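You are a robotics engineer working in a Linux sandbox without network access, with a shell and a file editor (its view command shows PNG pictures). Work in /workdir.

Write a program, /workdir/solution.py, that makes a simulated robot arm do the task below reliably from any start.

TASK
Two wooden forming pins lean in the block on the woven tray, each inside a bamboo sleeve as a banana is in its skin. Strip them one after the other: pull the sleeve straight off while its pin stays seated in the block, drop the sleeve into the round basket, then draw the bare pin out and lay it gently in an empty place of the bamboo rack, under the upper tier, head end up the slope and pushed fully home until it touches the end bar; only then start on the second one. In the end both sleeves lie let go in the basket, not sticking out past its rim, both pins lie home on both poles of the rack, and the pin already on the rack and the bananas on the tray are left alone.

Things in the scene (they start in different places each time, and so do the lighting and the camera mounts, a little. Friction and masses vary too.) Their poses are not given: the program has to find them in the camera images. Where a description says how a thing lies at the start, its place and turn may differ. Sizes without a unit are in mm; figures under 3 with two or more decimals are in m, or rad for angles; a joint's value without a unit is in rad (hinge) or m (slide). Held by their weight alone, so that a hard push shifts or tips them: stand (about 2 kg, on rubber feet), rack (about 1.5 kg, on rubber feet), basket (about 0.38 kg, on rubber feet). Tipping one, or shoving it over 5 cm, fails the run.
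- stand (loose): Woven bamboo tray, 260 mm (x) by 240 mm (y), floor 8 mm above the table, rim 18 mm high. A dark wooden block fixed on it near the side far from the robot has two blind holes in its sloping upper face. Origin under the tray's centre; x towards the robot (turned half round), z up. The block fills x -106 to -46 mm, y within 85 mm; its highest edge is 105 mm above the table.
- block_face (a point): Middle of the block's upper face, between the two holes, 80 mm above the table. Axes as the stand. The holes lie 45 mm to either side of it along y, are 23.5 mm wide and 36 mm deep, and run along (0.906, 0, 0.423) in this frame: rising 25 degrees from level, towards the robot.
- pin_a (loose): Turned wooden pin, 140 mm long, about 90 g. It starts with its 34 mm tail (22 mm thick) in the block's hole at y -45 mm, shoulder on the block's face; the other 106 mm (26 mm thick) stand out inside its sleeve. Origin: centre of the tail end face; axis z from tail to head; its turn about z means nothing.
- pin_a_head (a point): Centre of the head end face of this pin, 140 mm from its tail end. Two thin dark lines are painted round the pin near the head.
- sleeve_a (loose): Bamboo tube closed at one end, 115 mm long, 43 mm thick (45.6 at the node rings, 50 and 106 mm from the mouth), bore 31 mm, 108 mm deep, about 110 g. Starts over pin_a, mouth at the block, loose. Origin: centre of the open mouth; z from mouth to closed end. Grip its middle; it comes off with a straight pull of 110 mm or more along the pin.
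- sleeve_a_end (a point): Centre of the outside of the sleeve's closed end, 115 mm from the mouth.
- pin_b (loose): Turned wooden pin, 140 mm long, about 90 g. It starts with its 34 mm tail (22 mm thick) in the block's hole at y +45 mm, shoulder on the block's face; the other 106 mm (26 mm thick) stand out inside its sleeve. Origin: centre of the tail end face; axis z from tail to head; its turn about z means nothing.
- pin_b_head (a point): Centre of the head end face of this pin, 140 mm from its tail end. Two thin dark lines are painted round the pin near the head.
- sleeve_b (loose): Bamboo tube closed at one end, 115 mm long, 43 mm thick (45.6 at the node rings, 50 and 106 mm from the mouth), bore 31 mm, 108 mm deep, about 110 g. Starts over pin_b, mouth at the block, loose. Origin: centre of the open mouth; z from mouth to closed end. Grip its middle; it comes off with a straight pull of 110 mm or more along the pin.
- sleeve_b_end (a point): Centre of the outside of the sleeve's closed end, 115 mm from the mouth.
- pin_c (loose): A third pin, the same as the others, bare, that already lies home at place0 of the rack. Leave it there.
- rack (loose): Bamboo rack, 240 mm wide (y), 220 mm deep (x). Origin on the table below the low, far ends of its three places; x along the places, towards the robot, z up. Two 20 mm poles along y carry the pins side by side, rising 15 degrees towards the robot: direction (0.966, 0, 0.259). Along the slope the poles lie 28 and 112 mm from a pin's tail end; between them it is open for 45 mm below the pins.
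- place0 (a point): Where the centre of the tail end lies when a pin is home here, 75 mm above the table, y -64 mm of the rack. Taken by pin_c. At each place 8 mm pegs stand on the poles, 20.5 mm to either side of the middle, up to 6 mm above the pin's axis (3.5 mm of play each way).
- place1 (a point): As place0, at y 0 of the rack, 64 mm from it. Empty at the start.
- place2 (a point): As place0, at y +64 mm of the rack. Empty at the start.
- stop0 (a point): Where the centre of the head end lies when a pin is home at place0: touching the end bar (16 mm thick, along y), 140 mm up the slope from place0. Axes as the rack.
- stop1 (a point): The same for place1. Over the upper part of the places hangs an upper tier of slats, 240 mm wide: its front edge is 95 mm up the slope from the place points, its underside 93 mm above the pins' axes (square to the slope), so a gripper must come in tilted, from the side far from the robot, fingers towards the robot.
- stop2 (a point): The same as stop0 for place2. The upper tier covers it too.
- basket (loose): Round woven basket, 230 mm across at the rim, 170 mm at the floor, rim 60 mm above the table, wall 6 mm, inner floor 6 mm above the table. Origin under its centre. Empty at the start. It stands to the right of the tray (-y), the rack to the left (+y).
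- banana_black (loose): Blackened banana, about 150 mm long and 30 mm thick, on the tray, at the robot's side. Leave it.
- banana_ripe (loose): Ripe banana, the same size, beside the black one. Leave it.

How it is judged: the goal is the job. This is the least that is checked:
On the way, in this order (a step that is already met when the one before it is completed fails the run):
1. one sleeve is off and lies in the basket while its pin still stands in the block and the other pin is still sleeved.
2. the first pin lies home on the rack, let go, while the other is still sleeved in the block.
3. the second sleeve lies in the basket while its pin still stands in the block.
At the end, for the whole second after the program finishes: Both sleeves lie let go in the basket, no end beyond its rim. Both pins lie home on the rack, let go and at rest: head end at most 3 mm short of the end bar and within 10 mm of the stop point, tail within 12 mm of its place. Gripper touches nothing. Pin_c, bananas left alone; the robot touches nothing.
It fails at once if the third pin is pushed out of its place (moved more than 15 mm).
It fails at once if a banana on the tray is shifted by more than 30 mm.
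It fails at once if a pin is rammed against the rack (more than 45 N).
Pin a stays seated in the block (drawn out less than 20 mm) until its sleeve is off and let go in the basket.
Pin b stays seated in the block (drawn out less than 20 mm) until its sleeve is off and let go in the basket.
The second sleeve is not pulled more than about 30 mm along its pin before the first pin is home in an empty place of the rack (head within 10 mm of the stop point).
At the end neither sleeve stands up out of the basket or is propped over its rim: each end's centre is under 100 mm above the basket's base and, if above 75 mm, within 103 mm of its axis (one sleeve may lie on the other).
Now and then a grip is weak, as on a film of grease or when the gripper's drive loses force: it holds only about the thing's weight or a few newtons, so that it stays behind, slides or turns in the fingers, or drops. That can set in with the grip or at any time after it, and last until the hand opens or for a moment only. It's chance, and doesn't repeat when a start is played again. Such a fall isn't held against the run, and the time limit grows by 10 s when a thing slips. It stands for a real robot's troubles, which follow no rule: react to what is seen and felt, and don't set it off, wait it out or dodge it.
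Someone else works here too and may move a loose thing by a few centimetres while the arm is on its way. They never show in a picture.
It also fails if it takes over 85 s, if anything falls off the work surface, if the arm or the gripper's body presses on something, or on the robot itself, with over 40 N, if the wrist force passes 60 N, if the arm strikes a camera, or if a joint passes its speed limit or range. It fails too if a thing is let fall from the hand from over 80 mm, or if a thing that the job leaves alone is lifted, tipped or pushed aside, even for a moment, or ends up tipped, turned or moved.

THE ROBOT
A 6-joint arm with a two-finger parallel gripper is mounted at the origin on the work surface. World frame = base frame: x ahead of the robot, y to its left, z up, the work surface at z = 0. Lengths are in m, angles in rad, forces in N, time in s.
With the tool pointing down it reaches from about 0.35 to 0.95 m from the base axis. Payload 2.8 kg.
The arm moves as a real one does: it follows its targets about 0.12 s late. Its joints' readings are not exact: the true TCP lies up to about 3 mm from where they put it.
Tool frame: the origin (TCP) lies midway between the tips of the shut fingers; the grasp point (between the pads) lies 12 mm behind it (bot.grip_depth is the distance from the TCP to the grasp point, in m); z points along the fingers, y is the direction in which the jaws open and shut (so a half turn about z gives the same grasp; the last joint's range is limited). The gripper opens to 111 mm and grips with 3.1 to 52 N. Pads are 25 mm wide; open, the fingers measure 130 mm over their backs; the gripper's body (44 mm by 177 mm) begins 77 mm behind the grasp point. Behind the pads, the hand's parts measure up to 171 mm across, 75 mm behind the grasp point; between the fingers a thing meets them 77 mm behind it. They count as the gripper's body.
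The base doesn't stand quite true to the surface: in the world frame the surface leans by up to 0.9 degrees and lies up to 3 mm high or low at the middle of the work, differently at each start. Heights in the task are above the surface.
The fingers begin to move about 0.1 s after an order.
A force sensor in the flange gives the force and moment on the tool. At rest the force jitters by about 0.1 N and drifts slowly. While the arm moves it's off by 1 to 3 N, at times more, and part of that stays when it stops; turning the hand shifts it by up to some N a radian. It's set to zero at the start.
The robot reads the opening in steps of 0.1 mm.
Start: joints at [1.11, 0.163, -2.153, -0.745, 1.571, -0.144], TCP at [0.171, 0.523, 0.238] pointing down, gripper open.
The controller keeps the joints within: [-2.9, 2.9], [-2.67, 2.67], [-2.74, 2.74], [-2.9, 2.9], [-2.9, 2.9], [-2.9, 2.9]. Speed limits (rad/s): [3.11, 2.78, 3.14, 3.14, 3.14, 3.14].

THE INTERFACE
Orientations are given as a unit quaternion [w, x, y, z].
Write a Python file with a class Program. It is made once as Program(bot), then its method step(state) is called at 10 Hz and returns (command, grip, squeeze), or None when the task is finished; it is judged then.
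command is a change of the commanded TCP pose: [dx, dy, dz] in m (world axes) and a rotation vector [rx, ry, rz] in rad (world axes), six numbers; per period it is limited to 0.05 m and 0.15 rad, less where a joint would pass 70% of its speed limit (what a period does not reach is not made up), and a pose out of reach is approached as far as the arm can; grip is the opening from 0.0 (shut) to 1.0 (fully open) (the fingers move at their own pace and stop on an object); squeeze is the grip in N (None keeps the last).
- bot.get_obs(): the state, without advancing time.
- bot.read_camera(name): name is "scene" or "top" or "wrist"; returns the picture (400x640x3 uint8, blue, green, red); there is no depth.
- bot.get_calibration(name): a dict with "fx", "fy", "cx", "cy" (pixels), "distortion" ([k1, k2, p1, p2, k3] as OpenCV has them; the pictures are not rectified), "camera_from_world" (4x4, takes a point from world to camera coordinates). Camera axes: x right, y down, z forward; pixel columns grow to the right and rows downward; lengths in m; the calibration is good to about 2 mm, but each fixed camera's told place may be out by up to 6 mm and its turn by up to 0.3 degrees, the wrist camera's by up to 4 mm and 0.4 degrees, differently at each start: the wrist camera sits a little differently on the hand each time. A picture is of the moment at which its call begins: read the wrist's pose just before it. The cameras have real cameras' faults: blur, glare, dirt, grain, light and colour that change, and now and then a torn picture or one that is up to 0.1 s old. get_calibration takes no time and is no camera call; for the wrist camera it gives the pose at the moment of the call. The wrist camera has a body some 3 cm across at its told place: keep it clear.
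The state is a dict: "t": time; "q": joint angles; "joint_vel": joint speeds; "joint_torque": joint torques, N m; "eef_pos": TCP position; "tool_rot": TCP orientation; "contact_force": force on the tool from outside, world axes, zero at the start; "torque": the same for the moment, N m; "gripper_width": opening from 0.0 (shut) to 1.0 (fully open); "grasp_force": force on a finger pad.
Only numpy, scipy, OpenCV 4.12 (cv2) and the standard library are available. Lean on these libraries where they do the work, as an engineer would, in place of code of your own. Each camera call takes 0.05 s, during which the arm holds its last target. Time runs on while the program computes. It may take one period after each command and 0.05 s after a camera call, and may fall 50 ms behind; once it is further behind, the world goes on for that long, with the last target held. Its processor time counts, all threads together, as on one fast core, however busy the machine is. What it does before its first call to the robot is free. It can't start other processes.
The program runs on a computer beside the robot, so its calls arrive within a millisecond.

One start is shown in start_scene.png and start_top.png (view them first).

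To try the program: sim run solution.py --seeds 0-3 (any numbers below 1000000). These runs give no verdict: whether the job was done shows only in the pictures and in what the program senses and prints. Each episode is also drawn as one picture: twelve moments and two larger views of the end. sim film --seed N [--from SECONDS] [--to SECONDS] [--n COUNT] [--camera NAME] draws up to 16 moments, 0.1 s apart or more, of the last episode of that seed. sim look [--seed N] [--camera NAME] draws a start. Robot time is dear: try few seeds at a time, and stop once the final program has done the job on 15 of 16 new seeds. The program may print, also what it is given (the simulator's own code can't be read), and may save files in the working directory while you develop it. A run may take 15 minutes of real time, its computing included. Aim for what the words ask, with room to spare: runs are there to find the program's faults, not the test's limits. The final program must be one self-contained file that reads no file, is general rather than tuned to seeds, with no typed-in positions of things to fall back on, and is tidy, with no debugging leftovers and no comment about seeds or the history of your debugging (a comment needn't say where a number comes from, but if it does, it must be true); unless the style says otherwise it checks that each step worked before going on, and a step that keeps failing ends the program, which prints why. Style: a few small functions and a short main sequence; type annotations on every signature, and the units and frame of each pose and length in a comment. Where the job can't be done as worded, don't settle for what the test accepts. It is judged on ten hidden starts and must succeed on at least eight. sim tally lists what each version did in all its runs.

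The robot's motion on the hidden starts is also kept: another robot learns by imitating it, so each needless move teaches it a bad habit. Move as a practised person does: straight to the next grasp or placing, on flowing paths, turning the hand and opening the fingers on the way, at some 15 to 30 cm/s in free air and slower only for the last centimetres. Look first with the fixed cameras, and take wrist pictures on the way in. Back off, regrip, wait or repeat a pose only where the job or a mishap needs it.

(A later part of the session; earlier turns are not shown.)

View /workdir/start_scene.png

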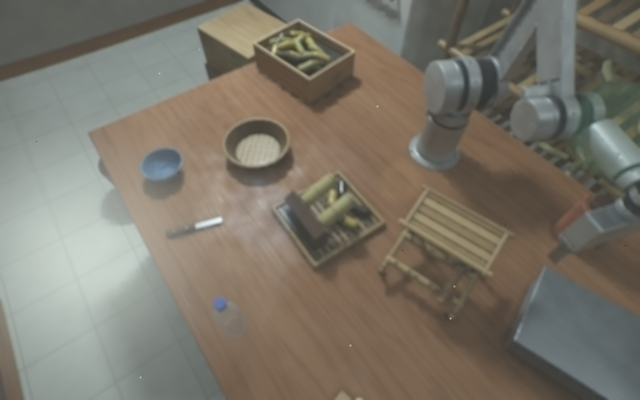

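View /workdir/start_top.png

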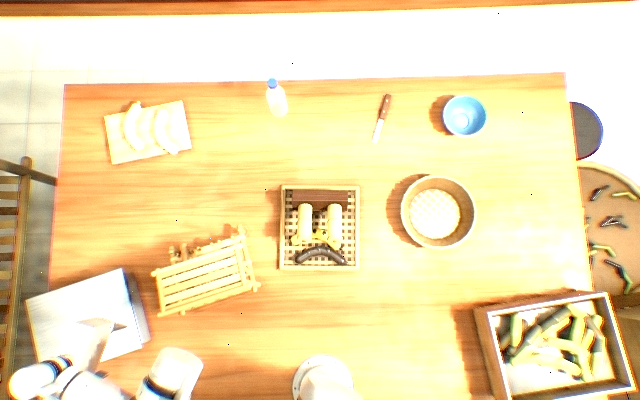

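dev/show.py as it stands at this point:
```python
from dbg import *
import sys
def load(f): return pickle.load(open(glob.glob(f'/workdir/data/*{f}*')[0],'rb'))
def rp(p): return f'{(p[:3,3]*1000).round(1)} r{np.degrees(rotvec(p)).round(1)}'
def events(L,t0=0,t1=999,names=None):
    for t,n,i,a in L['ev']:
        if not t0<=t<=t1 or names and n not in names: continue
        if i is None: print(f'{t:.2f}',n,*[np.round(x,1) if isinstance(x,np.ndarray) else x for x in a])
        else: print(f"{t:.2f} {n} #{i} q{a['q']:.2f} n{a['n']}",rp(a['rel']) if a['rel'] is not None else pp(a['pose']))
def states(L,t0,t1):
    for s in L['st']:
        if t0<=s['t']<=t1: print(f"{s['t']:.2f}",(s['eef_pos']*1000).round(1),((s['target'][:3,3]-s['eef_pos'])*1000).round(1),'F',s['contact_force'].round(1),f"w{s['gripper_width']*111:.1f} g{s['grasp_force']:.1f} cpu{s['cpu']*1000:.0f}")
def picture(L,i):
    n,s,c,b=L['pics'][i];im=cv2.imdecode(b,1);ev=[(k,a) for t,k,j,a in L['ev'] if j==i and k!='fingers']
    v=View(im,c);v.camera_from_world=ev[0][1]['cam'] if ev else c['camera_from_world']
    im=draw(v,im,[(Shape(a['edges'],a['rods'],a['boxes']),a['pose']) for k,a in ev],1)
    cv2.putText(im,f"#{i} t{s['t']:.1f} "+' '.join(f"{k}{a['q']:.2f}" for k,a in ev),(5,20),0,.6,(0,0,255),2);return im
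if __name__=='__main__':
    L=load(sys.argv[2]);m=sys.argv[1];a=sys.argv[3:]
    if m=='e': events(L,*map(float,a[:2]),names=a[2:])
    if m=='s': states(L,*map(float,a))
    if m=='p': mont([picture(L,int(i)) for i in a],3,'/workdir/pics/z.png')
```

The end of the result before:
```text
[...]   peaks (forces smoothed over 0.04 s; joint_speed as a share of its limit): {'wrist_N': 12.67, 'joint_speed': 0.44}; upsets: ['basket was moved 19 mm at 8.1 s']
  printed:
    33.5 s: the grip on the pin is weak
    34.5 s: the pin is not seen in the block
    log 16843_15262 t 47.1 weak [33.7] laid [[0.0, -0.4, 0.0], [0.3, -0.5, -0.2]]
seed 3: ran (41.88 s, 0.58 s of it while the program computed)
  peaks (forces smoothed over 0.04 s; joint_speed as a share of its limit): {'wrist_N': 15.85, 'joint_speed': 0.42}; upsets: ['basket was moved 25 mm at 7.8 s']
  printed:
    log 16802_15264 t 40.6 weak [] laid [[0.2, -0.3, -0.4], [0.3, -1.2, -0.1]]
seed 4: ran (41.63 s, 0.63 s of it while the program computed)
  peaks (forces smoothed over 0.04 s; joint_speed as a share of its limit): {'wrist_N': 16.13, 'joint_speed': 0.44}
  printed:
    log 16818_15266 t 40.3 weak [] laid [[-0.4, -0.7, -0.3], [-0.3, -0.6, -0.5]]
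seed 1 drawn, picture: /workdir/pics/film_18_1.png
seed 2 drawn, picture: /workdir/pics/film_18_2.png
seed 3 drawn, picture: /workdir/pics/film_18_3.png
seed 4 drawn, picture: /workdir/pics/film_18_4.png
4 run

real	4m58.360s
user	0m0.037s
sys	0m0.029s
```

View /workdir/pics/film_18_2.png

```bash
cd /workdir/dev; python3 show.py e 16843 31 41; python3 show.py s 16843 32.8 35.5; python3 show.py e 16812 0 22;  python3 show.py s 16812 14.5 22
```

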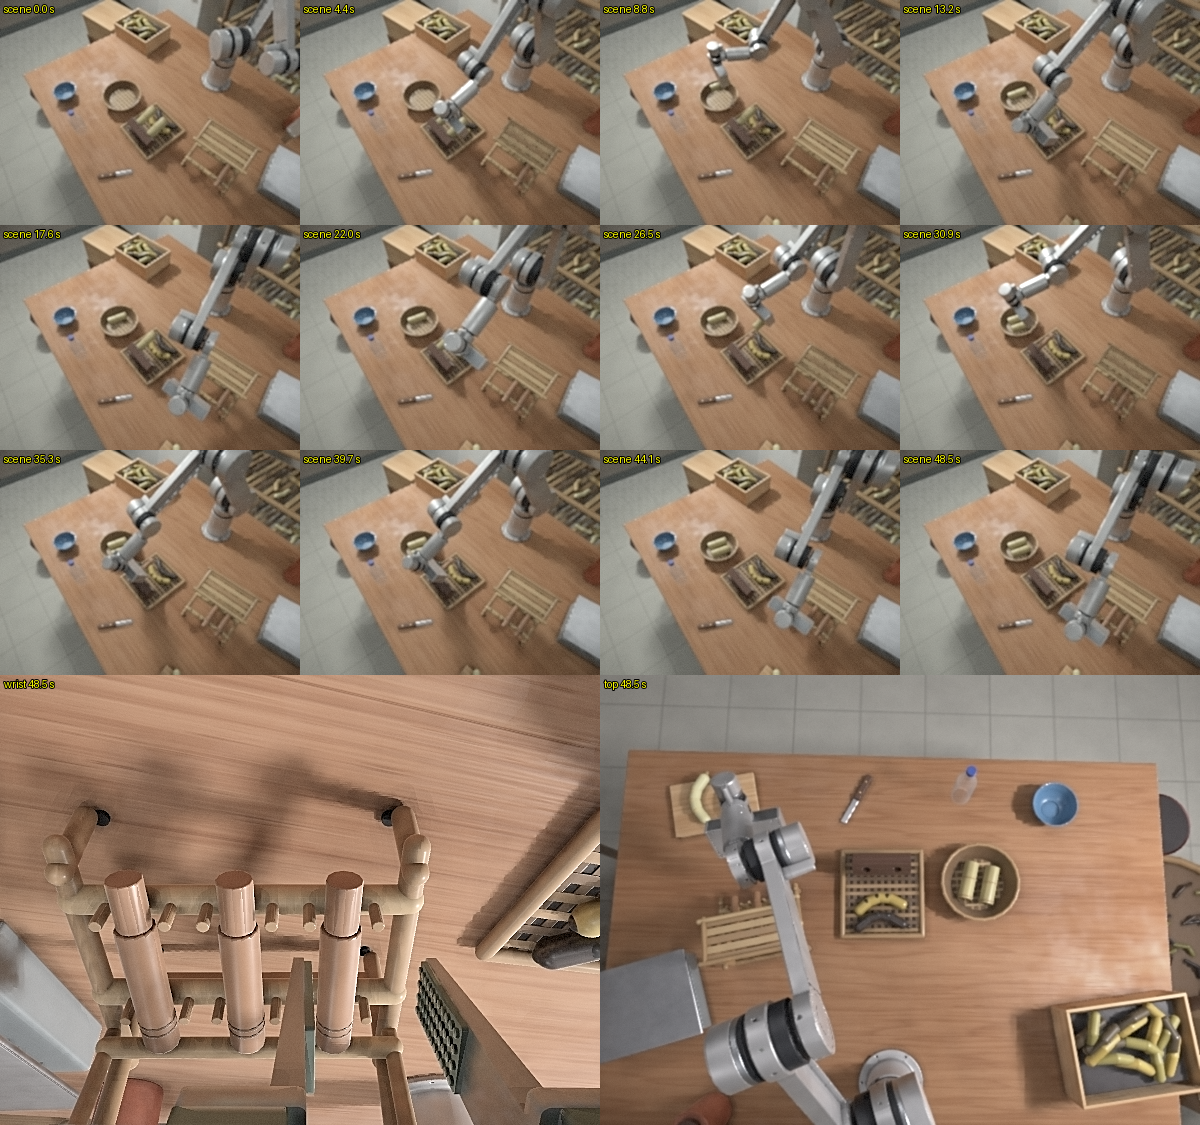

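```text
31.09 stand #97 q0.41 n255 [552.4  37.1  -2. ] yaw 181.8 tilt [-0.2 -0.4]
31.09 in_hole #97 q0.31 n100 [ 0.1 -0.6  0.1] r[-0.   0.4  0.3]
31.34 stand #98 q0.43 n226 [552.9  37.1  -0.6] yaw 181.7 tilt [-0.3 -0.6]
31.34 in_hole #98 q0.32 n89 [-0.6 -0.3  0.1] r[0.  0.1 0.4]
31.59 stand #99 q0.46 n182 [552.5  37.1   0.6] yaw 182.0 tilt [-0.7 -0.5]
31.59 in_hole #99 q0.47 n83 [-1.5  0.3 -0. ] r[-0.   0.1 -0. ]
31.84 stand #100 q0.58 n172 [553.2  36.9   0.3] yaw 181.9 tilt [-0.3 -0.3]
31.84 in_hole #100 q0.55 n84 [-0.5  0.2  0.1] r[-0.  0. -0.]
32.09 stand #101 q0.54 n207 [553.8  36.8   0.8] yaw 181.6 tilt [-0.1 -0.2]
32.09 in_hole #101 q0.58 n81 [-2.1  0.   0.2] r[-0.  -0.2 -0. ]
32.34 stand #102 q0.50 n196 [553.5  36.9   1. ] yaw 181.7 tilt [-0.1 -0.2]
32.34 in_hole #102 q0.53 n79 [-6.  -0.1  0.1] r[ 0.  -0.1 -0. ]
32.59 stand #103 q0.49 n160 [553.5  37.    1.1] yaw 181.7 tilt [-0.1 -0.2]
32.59 in_hole #103 q0.70 n39 [-0.7 -0.1  0.3] r[-0.  -0.4 -0.1]
32.84 stand #104 q0.53 n142 [553.3  37.1   1.1] yaw 181.6 tilt [-0.1 -0.3]
32.84 in_hole #104 q0.56 n30 [-0.5 -0.3  0.2] r[-0.  -0.4  0. ]
32.94 GRIP pin
33.54 LAY_ON_RACK pin
33.54 RECOVER pin
33.99 in_hand #106 q0.98 n4 [-0.7  0.   0.5] r[-0.  -0.2 -0. ]
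33.99 in_hand #107 q0.98 n4 [-0.8  0.   0.5] r[-0.  -0.2 -0. ]
33.99 RELEASE pin
34.49 TAKE_FROM_BLOCK pin
34.49 RECOVER pin
34.94 FIND pin
37.14 stand #109 q0.60 n288 [553.5  37.1   0.8] yaw 181.6 tilt [-0.2 -0.2]
37.14 in_hole #109 q0.43 n100 [-0.2  0.2 -0.2] r[-0.   0.2 -0. ]
37.14 TAKE_FROM_BLOCK pin
37.34 stand #110 q0.60 n288 [553.5  37.1   0.7] yaw 181.6 tilt [-0.2 -0.2]
37.34 in_hole #110 q0.43 n100 [-0.2  0.4 -0.3] r[-0.   0.4 -0. ]
37.59 stand #111 q0.59 n289 [553.3  37.    0.5] yaw 181.7 tilt [-0.2 -0.3]
37.59 in_hole #111 q0.43 n100 [-0.2  0.3 -0.3] r[-0.   0.4 -0.1]
37.84 stand #112 q0.60 n293 [546.1  36.1   2.2] yaw 181.6 tilt [ 1.2 -0.2]
37.84 in_hole #112 q0.42 n99 [-0.4  0.4 -0.3] r[ 0.   0.5 -0. ]
38.09 stand #113 q0.57 n298 [552.4  37.   -0.1] yaw 181.7 tilt [ 0.1 -0.1]
38.09 in_hole #113 q0.42 n100 [-0.1  0.5 -0.4] r[-0.   0.6  0.1]
38.34 stand #114 q0.47 n262 [552.5  36.9   0.3] yaw 181.7 tilt [-0.1 -0.3]
38.34 in_hole #114 q0.46 n95 [-0.1  0.3 -0.4] r[ 0.   0.8 -0. ]
38.59 stand #115 q0.56 n188 [553.2  36.8   0.6] yaw 181.8 tilt [-0.4 -0.3]
38.59 in_hole #115 q0.51 n86 [-0.7  0.1 -0.3] r[ 0.   0.4 -0. ]
38.84 stand #116 q0.62 n140 [553.6  36.7   0.5] yaw 181.7 tilt [-0.3 -0.3]
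38.84 in_hole #116 q0.52 n86 [-0.2 -0.  -0.2] r[0.  0.3 0. ]
39.09 stand #117 q0.52 n173 [553.1  36.9   0.3] yaw 181.7 tilt [-0.2 -0.2]
39.09 in_hole #117 q0.57 n84 [-0.6  0.1  0. ] r[0.  0.1 0.1]
39.34 stand #118 q0.54 n174 [553.5  36.9   0.7] yaw 181.6 tilt [-0.1 -0.2]
39.34 in_hole #118 q0.56 n80 [-3.4 -0.1  0.1] r[-0.  -0.2 -0. ]
39.59 stand #119 q0.47 n158 [553.5  37.    1. ] yaw 181.7 tilt [-0.1 -0.3]
39.59 in_hole #119 q0.56 n65 [-5.6 -0.4 -0.2] r[0.  0.2 0.1]
39.84 stand #120 q0.46 n146 [551.7  36.9  -1.9] yaw 181.7 tilt [-0.1 -0.2]
39.84 in_hole #120 q0.59 n43 [-3.  -0.4  0. ] r[-0.  -0.1  0. ]
40.09 stand #121 q0.50 n109 [553.4  37.2   1. ] yaw 181.5 tilt [-0.1 -0.5]
40.09 in_hole #121 q0.53 n27 [-0.2 -0.4  0.1] r[-0.  -0.3 -0.1]
40.19 GRIP pin
40.79 LAY_ON_RACK pin
40.94 in_hand #122 q0.96 n4 [-0.1 -0.   0.3] r[0.  0.1 0. ]
32.84 [570.3  -6.4  84.7] [-2.2 -1.5 -2.2] F [-1.7 -0.7  0.1] w58.1 g0.0 cpu64
32.94 [569.5  -6.4  83.5] [-1.4 -1.5 -1.1] F [-1.1 -1.7  0.1] w58.1 g0.0 cpu0
33.04 [568.5  -6.4  83. ] [-0.5 -1.5 -0.5] F [-1.3 -1.3  0.7] w58.1 g0.0 cpu0
33.14 [568.4  -6.4  82.9] [-0.3 -1.5 -0.5] F [-1.2 -1.6  0.4] w50.4 g0.0 cpu0
33.24 [568.4  -6.4  82.9] [-0.3 -1.5 -0.5] F [-1.4 -1.4  0.6] w38.6 g0.0 cpu0
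33.34 [568.4  -6.6  82.9] [-0.3 -1.3 -0.5] F [-1.9 -3.   1.8] w26.5 g0.7 cpu0
33.44 [568.4  -6.7  82.9] [-0.3 -1.2 -0.5] F [-1.7 -2.8  1.1] w25.6 g24.9 cpu0
33.54 [568.4  -6.8  83. ] [-0.3 -1.1 -0.5] F [-1.8 -3.4  0.4] w25.8 g7.9 cpu19
33.69 [568.4  -6.8  83. ] [-0.3 -1.1 -0.5] F [-1.8 -3.1  0.6] w25.9 g3.8 cpu0
33.79 [568.4  -6.9  82.9] [-0.3 -1.  -0.5] F [-1.6 -2.2  0.5] w25.9 g3.8 cpu0
33.89 [568.4  -7.4  82.9] [-0.3 -0.5 -0.5] F [-2.1 -1.6  0.2] w25.9 g3.8 cpu0
33.99 [568.4  -7.6  82.9] [-0.3 -0.3 -0.5] F [-1.5 -1.2 -0.2] w25.9 g3.8 cpu212
34.19 [568.4  -7.7  82.9] [-0.3 -0.2 -0.5] F [-1.4 -0.9 -0.2] w25.9 g3.8 cpu0
34.29 [568.4  -7.8  82.9] [-0.3 -0.1 -0.5] F [-1.2 -1.8 -0.1] w33.6 g0.0 cpu1
34.39 [568.4  -7.9  82.9] [-0.3 -0.  -0.5] F [-1.3 -1.7 -0.4] w43.6 g0.0 cpu0
34.49 [568.4  -7.9  82.9] [-0.3  0.  -0.5] F [-1.3 -1.7 -0.2] w45.7 g0.0 cpu14
34.64 [568.4  -7.9  82.9] [-0.3  0.  -0.5] F [-1.4 -1.9 -0.3] w46.0 g0.0 cpu0
34.74 [568.4  -7.9  82.9] [-0.3  0.  -0.5] F [-1.5 -1.7 -0.4] w46.0 g0.0 cpu0
34.84 [568.4  -7.9  82.9] [-0.3  0.  -0.5] F [-1.2 -1.8 -0.3] w46.0 g0.0 cpu0
34.94 [568.4  -7.9  82.9] [1.1 0.  1.3] F [-1.3 -1.7 -0.5] w46.0 g0.0 cpu4
35.04 [568.4  -7.9  82.9] [4.6 0.1 5.8] F [-1.1 -1.7 -0.4] w46.0 g0.0 cpu0
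35.14 [567.9  -7.8  83. ] [10.7  0.2 15.2] F [-1.8 -1.6 -1. ] w46.0 g0.0 cpu0
35.24 [569.6  -8.   86.8] [15.   0.5 26.6] F [-0.8 -1.8 -0.8] w46.0 g0.0 cpu1
35.34 [575.9  -8.8  94.9] [13.9  1.4 37.3] F [-1.2 -2.3 -1.4] w46.0 g0.0 cpu0
35.44 [581.5  -9.1 107. ] [11.4  1.7 43.5] F [-2.  -0.1 -0.3] w46.0 g0.0 cpu0
0.00 stand #1 q0.35 n851 [529.6  49.6  -4. ] yaw 187.8 tilt [0.4 0.1]
0.00 rack #1 q0.30 n758 [506.  378.1  -2.4] yaw 196.0 tilt [0. 0.]
0.00 basket #1 q0.41 n320 [ 567.3 -249.4   -2.5] yaw 0.2 tilt [-0.1  0.1]
0.00 TAKE_FROM_BLOCK sleeve
2.41 stand #3 q0.44 n89 [530.8  13.3   0.7] yaw 185.4 tilt [0.1 0.1]
2.41 in_hole #3 q0.45 n41 [-3.2  0.3  0.3] r[ 0.  -0.5 -0.7]
2.66 stand #4 q0.48 n157 [531.1  39.8  -1.5] yaw 187.4 tilt [ 0.7 -0.1]
2.66 in_hole #4 q0.36 n135 [0.  0.5 0. ] r[-0.   0.1 -0.7]
2.91 stand #5 q0.46 n169 [532.4  30.4  -4.3] yaw 186.5 tilt [0.7 0.3]
2.91 in_hole #5 q0.33 n129 [-0.6  0.  -0.3] r[-0.  -0.  -0.1]
3.16 stand #6 q0.39 n197 [531.2  40.5  -1. ] yaw 187.5 tilt [ 0.7 -0.1]
3.16 in_hole #6 q0.33 n119 [0.2 0.5 0.6] r[-0.  -0.3 -0.6]
3.41 stand #7 q0.32 n255 [533.2  41.4  -0.5] yaw 187.6 tilt [ 0.1 -0. ]
3.41 in_hole #7 q0.35 n140 [ 0.9  0.4 -0.1] r[-0.  -0.3 -0.5]
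3.66 stand #8 q0.39 n241 [531.9  41.6   0.1] yaw 187.9 tilt [0.8 0.1]
3.66 in_hole #8 q0.36 n140 [ 0.8  0.2 -0.4] r[ 0.   0.3 -0.1]
3.91 stand #9 q0.45 n234 [532.   41.5   0.2] yaw 187.8 tilt [ 0.4 -0. ]
3.91 in_hole #9 q0.43 n153 [ 0.1 -0.  -0.4] r[0.  0.2 0. ]
4.16 stand #10 q0.46 n162 [533.5  41.7   0.4] yaw 187.8 tilt [ 0. -0.]
4.16 in_hole #10 q0.44 n111 [ 0.5 -0.1  0.2] r[ 0.  -0.   0.1]
4.41 stand #11 q0.51 n139 [532.   41.6  -0.9] yaw 187.9 tilt [0.4 0. ]
4.41 in_hole #11 q0.47 n97 [0.1 0.  0.1] r[-0.   0.3 -0. ]
4.61 GRIP sleeve
5.21 DROP_IN_BASKET sleeve
5.36 in_hand #12 q0.44 n47 [ 1.  -0.1 -0.5] r[0.  0.1 0.1]
5.61 in_hand #13 q0.43 n50 [0.8 0.  0.1] r[-0.   0.8  0. ]
5.86 in_hand #14 q0.35 n67 [ 0.1  0.2 -0.1] r[0.  0.3 0. ]
6.11 in_hand #15 q0.39 n67 [ 0.7 -0.   0. ] r[-0.   1.3  0.1]
6.36 in_hand #16 q0.38 n68 [ 0.2 -0.1 -0.3] r[-0.  -0.4  0.1]
6.61 in_hand #17 q0.39 n67 [ 0.4 -0.2 -0.6] r[-0.  -0.6  0.1]
6.86 in_hand #18 q0.51 n69 [-0.1  0.4  2. ] r[ 0.   0.6 -0. ]
7.11 in_hand #19 q0.51 n68 [-0.3  0.3  1.7] r[ 0.   0.2 -0. ]
7.36 in_hand #20 q0.51 n69 [-0.3  0.2  1.5] r[-0.   0.2  0. ]
7.61 in_hand #21 q0.50 n69 [0.2 0.1 0.7] r[ 0.   0.2 -0. ]
7.86 in_hand #22 q0.49 n68 [0.  0.1 0.7] r[-0.  -0.2  0. ]
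8.11 in_hand #23 q0.46 n69 [0.2 0.1 0.9] r[0.  0.2 0. ]
8.36 in_hand #24 q0.43 n69 [0.4 0.3 1.5] r[0.  0.9 0. ]
8.61 in_hand #25 q0.33 n68 [0.2 0.  0.5] r[0.  0.2 0. ]
8.61 basket #25 q0.33 n83 [ 567.1 -255.8   -3.5] yaw 359.3 tilt [-0.  -0.1]
8.86 in_hand #26 q0.39 n69 [0.1 0.2 1.2] r[ 0.   0.3 -0. ]
8.86 basket #26 q0.31 n90 [ 568.5 -255.9   -1.2] yaw 360.0 tilt [-0.  -0.4]
9.11 in_hand #27 q0.43 n67 [-0.1  0.5  0.9] r[ 0.  0. -0.]
9.11 basket #27 q0.41 n90 [ 568.4 -255.7   -1.6] yaw 358.7 tilt [ 0.1 -0.3]
9.36 in_hand #28 q0.39 n67 [-0.3  0.4  0.8] r[ 0.  -0.3 -0. ]
9.36 basket #28 q0.26 n81 [ 570.6 -254.9   -4.1] yaw 357.7 tilt [-0.1 -0.4]
9.61 in_hand #29 q0.34 n67 [-0.4  0.1  0.9] r[ 0.  -0.2 -0.1]
9.61 basket #29 q0.36 n68 [ 568.3 -255.7   -1.6] yaw 357.9 tilt [ 0.  -0.1]
9.86 in_hand #30 q0.38 n67 [-0.5  0.2  1. ] r[ 0.  -0.3 -0.1]
9.96 RELEASE sleeve
10.26 lying #31 q0.45 n110 [ 619.4 -299.8   26.1] yaw 168.2 tilt [ 1.  -0.2]
10.26 TAKE_FROM_BLOCK pin
11.46 stand #32 q0.38 n99 [531.   41.7  -0.2] yaw 188.5 tilt [0.4 0. ]
11.46 in_hole #32 q0.00 n0 [-0. -0. -0.] r[ 0. -0.  0.]
11.71 stand #33 q0.34 n214 [530.7  42.4  -0.5] yaw 188.5 tilt [ 0.6 -0.1]
11.71 in_hole #33 q0.24 n15 [-0.6  0.  -0.1] r[0.  0.1 0.2]
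11.96 stand #34 q0.30 n264 [531.4  42.6   0.1] yaw 188.4 tilt [ 0.5 -0.1]
11.96 in_hole #34 q0.31 n93 [-0.5 -0.6  0.4] r[0.  0.4 0.4]
12.21 stand #35 q0.36 n267 [531.7  42.7   0.7] yaw 188.2 tilt [ 0.7 -0.5]
12.21 in_hole #35 q0.23 n88 [-0.4  0.2 -0.2] r[-0.   0.2  0.3]
12.46 stand #36 q0.31 n242 [531.9  42.6   0.4] yaw 187.7 tilt [ 0.4 -0.3]
12.46 in_hole #36 q0.26 n97 [ 0.2 -0.1 -0. ] r[0.  0.1 0.3]
12.71 stand #37 q0.38 n223 [531.5  42.3   0.2] yaw 188.2 tilt [ 0.7 -0.3]
12.71 in_hole #37 q0.30 n81 [-3.   0.4 -0.3] r[-0.   0.3 -0.2]
12.96 stand #38 q0.44 n184 [531.6  41.8   0.2] yaw 188.0 tilt [ 0.6 -0.2]
12.96 in_hole #38 q0.41 n83 [-2.4  0.3 -0.3] r[-0.   0.4 -0.2]
13.21 stand #39 q0.41 n201 [534.4  41.8   0.2] yaw 187.7 tilt [-0.1 -0.1]
13.21 in_hole #39 q0.54 n81 [-0.8 -0.1 -0.3] r[-0.   0.3  0.1]
13.46 stand #40 q0.41 n175 [534.2  41.7   0.7] yaw 187.6 tilt [ 0. -0.]
13.46 in_hole #40 q0.58 n69 [-1.5 -0.2 -0.3] r[0.  0.4 0.2]
13.71 stand #41 q0.43 n147 [534.5  41.7   0.7] yaw 187.7 tilt [-0.  0.]
13.71 in_hole #41 q0.60 n40 [-0.4 -0.2 -0.3] r[0.  0.3 0.1]
13.96 stand #42 q0.44 n133 [533.5  41.5   1. ] yaw 187.8 tilt [0.3 0.1]
13.96 in_hole #42 q0.72 n28 [-0.  -0.1 -0.4] r[0.  0.4 0. ]
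14.06 GRIP pin
14.66 LAY_ON_RACK pin
14.81 in_hand #43 q0.86 n4 [-0.  -0.   0.7] r[0.  0.3 0. ]
15.06 in_hand #44 q0.87 n4 [ 0.  -0.1  0.8] r[0.  0.3 0. ]
15.31 in_hand #45 q0.38 n12 [1.  0.  0.8] r[0.  0.5 0. ]
15.56 in_hand #46 q0.32 n38 [0.4 0.1 0.4] r[0.  0.5 0. ]
15.56 rack #46 q0.44 n51 [512.1 379.4   3.1] yaw 195.0 tilt [ 0. -0.]
15.81 in_hand #47 q0.26 n55 [-3.1  0.   1.2] r[ 0.  -0.7  0. ]
15.81 rack #47 q0.35 n63 [483.1 390.9  -1.1] yaw 196.5 tilt [0.1 0.1]
16.06 in_hand #48 q0.42 n55 [-2.9  0.1  1.2] r[ 0.  -0.2  0. ]
16.06 rack #48 q0.36 n79 [506.6 381.9   1.9] yaw 195.7 tilt [-0.  -0.1]
16.31 in_hand #49 q0.43 n55 [-3.4  0.2  0.9] r[ 0. -1.  0.]
16.31 rack #49 q0.25 n104 [505.2 394.4   5.9] yaw 196.6 tilt [0.1 0.1]
16.56 in_hand #50 q0.36 n56 [-3.1 -0.   0.6] r[ 0.  -0.9  0.1]
16.56 rack #50 q0.37 n200 [507.5 381.7   3.8] yaw 196.0 tilt [ 0.4 -0.3]
16.81 in_hand #51 q0.40 n57 [-2.7  0.2  1.4] r[ 0.  -0.   0.1]
16.81 rack #51 q0.39 n245 [507.1 381.5   3.5] yaw 196.4 tilt [ 0.4 -0.1]
17.06 in_hand #52 q0.42 n56 [-3.1  0.2  1.1] r[ 0.  -0.8  0. ]
17.06 rack #52 q0.41 n285 [506.8 381.7   3.1] yaw 196.1 tilt [ 0.5 -0.4]
17.31 in_hand #53 q0.40 n55 [-3.1  0.3  0.5] r[ 0.  -0.9  0. ]
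17.31 rack #53 q0.47 n266 [506.  394.   -1.9] yaw 196.4 tilt [ 0.2 -0.1]
17.56 in_hand #54 q0.42 n55 [-3.5  0.2  0.7] r[-0.  -1.3 -0. ]
17.56 rack #54 q0.40 n206 [507.5 381.    2.7] yaw 195.9 tilt [ 0.  -0.4]
17.81 in_hand #55 q0.38 n55 [-3.1  0.3  0.4] r[-0.  -1.1 -0. ]
17.81 rack #55 q0.39 n203 [506.6 381.4   2.1] yaw 196.1 tilt [ 0.1 -0.2]
18.06 in_hand #56 q0.39 n55 [-3.   0.2  1.5] r[ 0.  -0.5  0. ]
18.06 rack #56 q0.47 n202 [500.3 383.5  -1.5] yaw 196.0 tilt [ 0.5 -0. ]
18.31 in_hand #57 q0.43 n56 [-2.9  0.2  2.2] r[ 0.  -0.2  0. ]
18.31 rack #57 q0.51 n217 [506.1 381.3   1.5] yaw 196.1 tilt [ 0.7 -0. ]
18.56 in_hand #58 q0.41 n56 [-3.3  0.4  1.5] r[-0.  -0.7 -0. ]
18.56 rack #58 q0.53 n225 [505.9 381.2   1.3] yaw 196.1 tilt [0.8 0. ]
18.81 in_hand #59 q0.40 n55 [-3.2  0.3  0.9] r[-0.  -0.8 -0. ]
18.81 rack #59 q0.52 n226 [506.1 381.3   1.3] yaw 196.1 tilt [ 0.8 -0. ]
19.06 in_hand #60 q0.40 n56 [-3.1  0.2  0.6] r[-0. -1. -0.]
19.06 rack #60 q0.51 n213 [506.  381.2   1.2] yaw 196.1 tilt [ 0.8 -0. ]
19.16 PUSH_HOME pin
19.76 RELEASE pin
20.06 rack #61 q0.46 n213 [505.1 380.8   1.1] yaw 196.0 tilt [ 0.8 -0. ]
20.06 laid #61 q0.44 n86 [-0.5 -0.8 -1. ] r[ 0.  -0.3 -0. ]
20.06 TAKE_FROM_BLOCK sleeve
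21.76 stand #62 q0.40 n124 [530.8  39.   -1.4] yaw 187.6 tilt [0.6 0.2]
21.76 in_hole #62 q0.45 n22 [-0.5  0.1  0. ] r[0. 0. 0.]
14.56 [540.3  88.9  81. ] [ 0.2 -0.8  0.3] F [-2.6  0.5 -1.5] w25.6 g24.9 cpu0
14.66 [540.4  88.9  81.5] [-0.9 -1.   0.3] F [-3.9  0.6 -2.6] w25.6 g24.9 cpu23
14.81 [540.1  88.9  81.6] [-4.3 -1.5  1.8] F [-1.7  0.4 -2.9] w25.6 g24.9 cpu58
14.91 [538.7  88.8  81.9] [-10.1  -2.4   4.8] F [-2.1  0.2 -1.7] w25.6 g24.9 cpu11
15.06 [535.   88.6  84.2] [-17.2  -3.6   7.5] F [-0.7 -1.3 -3.5] w25.6 g24.9 cpu58
15.16 [528.4  87.8  86.3] [-24.   -4.6  11.4] F [-1.9  0.1 -1.7] w25.6 g24.9 cpu11
15.31 [516.7  85.8  93.7] [-25.6  -4.2  12. ] F [-1.2 -0.6 -4.7] w25.5 g25.0 cpu54
15.41 [505.5  84.2  97.9] [-24.7  -3.5  19.2] F [-1.6  0.5 -0.2] w25.5 g25.0 cpu10
15.56 [491.6  82.3 109.2] [-17.2  -1.4  24.1] F [-2.4 -0.3 -0.3] w25.5 g25.0 cpu70
15.66 [485.4  81.7 117.8] [-12.1   2.   34.2] F [-2.7  0.9 -1.3] w25.5 g25.0 cpu9
15.81 [477.4  81.4 137. ] [ 0.3  9.  31.8] F [-1.3  0.7 -0.7] w25.5 g25.0 cpu104
15.91 [471.6  81.2 148.6] [15.1 20.6 30.8] F [-3.7  0.3 -1.6] w25.5 g25.0 cpu11
16.06 [478.4  86.7 169.6] [21.  31.6 13.4] F [-3.1 -2.1 -0.6] w25.5 g25.0 cpu83
16.16 [486.5  97.2 180.1] [28.1 40.8  1.4] F [-3.7  0.7  0.5] w25.5 g25.0 cpu8
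16.31 [501.8 116.8 187.4] [29.6 45.9 -8. ] F [-3.   0.1 -0.3] w25.5 g25.0 cpu93
16.41 [514.3 133.3 186.5] [ 33.1  52.8 -10.5] F [-2.4 -0.7  0.2] w25.5 g25.0 cpu7
16.56 [532.1 161.2 181.1] [ 29.9  39.8 -13.8] F [-3.5 -0.8 -2.2] w25.5 g25.0 cpu107
16.66 [544.9 179.2 179.3] [ 27.2  36.7 -22.6] F [-2.9 -0.1  1.5] w25.5 g25.0 cpu10
16.81 [560.  199.2 167.6] [ 16.3  32.8 -21.9] F [-3.9 -0.2 -0.5] w25.5 g25.0 cpu103
16.91 [569.4 211.9 159.8] [  4.2  38.5 -22.7] F [-1.6 -0.9  0.1] w25.5 g25.0 cpu11
17.06 [574.1 231.6 144.9] [ -8.1  39.6 -13. ] F [-2.5 -0.9 -0.8] w25.5 g25.0 cpu123
17.16 [572.9 247.6 138.7] [-17.4  46.7  -8.7] F [-1.3  0.   0.5] w25.5 g25.0 cpu13
17.31 [564.6 273.6 132.6] [-20.1  44.2  -4. ] F [-1.2 -0.8 -1.8] w25.5 g25.0 cpu116
17.41 [557.1 292.8 131.8] [-24.1  46.   -5. ] F [-2.5 -1.1 -0.3] w25.5 g25.0 cpu16
17.56 [543.6 320.7 130.2] [-22.9  34.   -5.9] F [-2.4  0.5 -0.4] w25.5 g25.0 cpu91
17.66 [535.9 337.7 129.4] [-28.6  26.6  -8.5] F [-3.2  0.2 -0.6] w25.5 g25.0 cpu9
17.81 [521.9 357.5 126. ] [-29.4  11.1  -9.8] F [-2.   0.1  0.9] w25.5 g25.0 cpu99
17.91 [508.9 363.6 118.2] [-30.1   5.3  -7.1] F [-2.   0.5 -0.4] w25.5 g25.0 cpu10
18.06 [490.6 368.7 111.6] [-23.3  -0.6  -5.6] F [-1.1  0.5  0.1] w25.5 g25.0 cpu126
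18.16 [480.6 369.4 108.8] [-21.7  -2.3  -7.5] F [-2.2  0.3  0.7] w25.5 g25.0 cpu14
18.31 [466.8 368.6 104.3] [-13.3  -2.6  -6.9] F [-2.  -0.2  0. ] w25.5 g25.0 cpu127
18.41 [460.3 367.7 101.1] [-10.7  -2.8  -7.5] F [-1.8 -0.1 -0. ] w25.5 g25.0 cpu12
18.56 [453.5 366.3  97.3] [-6.9 -2.3 -7.1] F [-2.3  0.  -0.1] w25.5 g25.0 cpu222
18.66 [450.9 365.6  95. ] [-6.4 -2.2 -7.6] F [-1.5 -0.1  0.4] w25.5 g25.0 cpu13
18.81 [447.1 364.5  91.8] [-3.9 -1.4 -6.4] F [-1.8  0.3 -0.2] w25.5 g25.0 cpu120
18.91 [445.8 364.3  90.3] [-3.3 -1.3 -6. ] F [-1.9 -0.6  0.1] w25.5 g25.0 cpu13
19.06 [444.1 363.9  88.4] [-2.  -1.1 -4.8] F [-2.2 -0.5 -0.1] w25.5 g25.0 cpu115
19.16 [443.7 363.9  87.3] [-3.7 -1.6 -4.2] F [-2.6 -0.4  0.3] w25.5 g25.0 cpu0
19.26 [442.6 363.4  85.4] [-4.8 -1.8 -2.9] F [-1.5 -0.3  0.1] w25.5 g25.0 cpu0
19.36 [440.3 362.6  83.5] [-4.7 -1.6 -1.5] F [-1.2  0.5 -0.2] w25.5 g25.0 cpu0
19.46 [437.5 361.7  81.3] [-3.3 -1.1 -0.2] F [-1.7 -0.4  0.3] w25.5 g25.0 cpu0
19.56 [435.3 361.   79.5] [-2.1 -0.7  2.6] F [1.3 0.3 6.6] w25.5 g25.0 cpu0
19.66 [434.9 360.9  79.6] [-2.5 -0.9  3.6] F [0.8 1.5 4.3] w25.5 g25.0 cpu0
19.76 [433.5 360.4  80.6] [-1.1 -0.4  2.6] F [ 4.1  2.  -2.8] w25.5 g25.0 cpu1
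19.86 [433.  360.4  82.4] [-0.6 -0.3  0.8] F [ 2.2  0.7 -5.2] w25.5 g25.0 cpu0
19.96 [432.8 360.8  83.6] [-0.4 -0.8 -0.4] F [-2.4  0.2  1. ] w33.1 g0.0 cpu0
20.06 [432.8 360.9  83.8] [ 0.7 -0.5  1.3] F [-2.6  0.1  0.7] w40.8 g0.0 cpu172
20.21 [432.8 360.9  83.8] [3.5 0.3 6.2] F [-2.3 -0.1  0.6] w41.9 g0.0 cpu0
20.31 [431.2 360.   83.7] [11.3  2.9 14.9] F [-2.4  0.2 -0.6] w42.1 g0.0 cpu0
20.41 [432.4 360.7  87.9] [20.5  5.2 22. ] F [-3.   0.2 -0.2] w42.1 g0.0 cpu0
20.51 [439.4 364.5  97.7] [28.8  5.7 24.8] F [-2.3  0.4  1. ] w42.1 g0.0 cpu0
20.61 [448.8 369.5 109.8] [38.2  6.1 24.7] F [-3.6 -0.9 -0.4] w42.1 g0.0 cpu2
20.71 [463.9 375.1 126.2] [42.1  4.  21.1] F [-3.1  0.3  1.5] w42.1 g0.0 cpu1
20.81 [482.8 380.8 141.2] [39.  -2.7 21.2] F [-3.1 -0.2  0.9] w42.1 g0.0 cpu0
20.91 [500.8 384.1 152.9] [ 30.7 -13.7  27.8] F [-3.7  0.5  0.6] w42.1 g0.0 cpu0
21.01 [515.8 383.1 165.3] [ 20.1 -26.2  36.6] F [-1.8  1.8  0.7] w42.1 g0.0 cpu0
21.11 [525.5 376.  178.5] [ 11.1 -37.5  44.8] F [-2.2  1.4  0.3] w42.1 g0.0 cpu0
21.21 [530.  363.  195.2] [  6.5 -45.8  46.3] F [-2.9  0.6 -0.5] w42.1 g0.0 cpu1
21.31 [534.5 346.7 219.4] [  1.8 -53.8  34.3] F [-2.4  0.6  1. ] w42.1 g0.0 cpu0
21.41 [537.3 326.7 242.1] [ -1.2 -60.9  17.5] F [-2.1  0.2  2. ] w42.1 g0.0 cpu0
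21.51 [537.1 302.7 256.1] [ -1.2 -65.7   3.5] F [-2.9  0.8  0.2] w42.1 g0.0 cpu0
21.61 [534.3 275.  262. ] [  1.3 -67.5  -6.5] F [-4.4  0.1  1.5] w42.1 g0.0 cpu10
21.76 [534.6 240.7 264.3] [  0.9 -62.2 -15.2] F [-2.1  1.   2.3] w42.1 g0.0 cpu75
21.86 [534.6 217.  259. ] [  0.8 -67.3 -17.9] F [-3.6  0.6  1.9] w42.1 g0.0 cpu12
```

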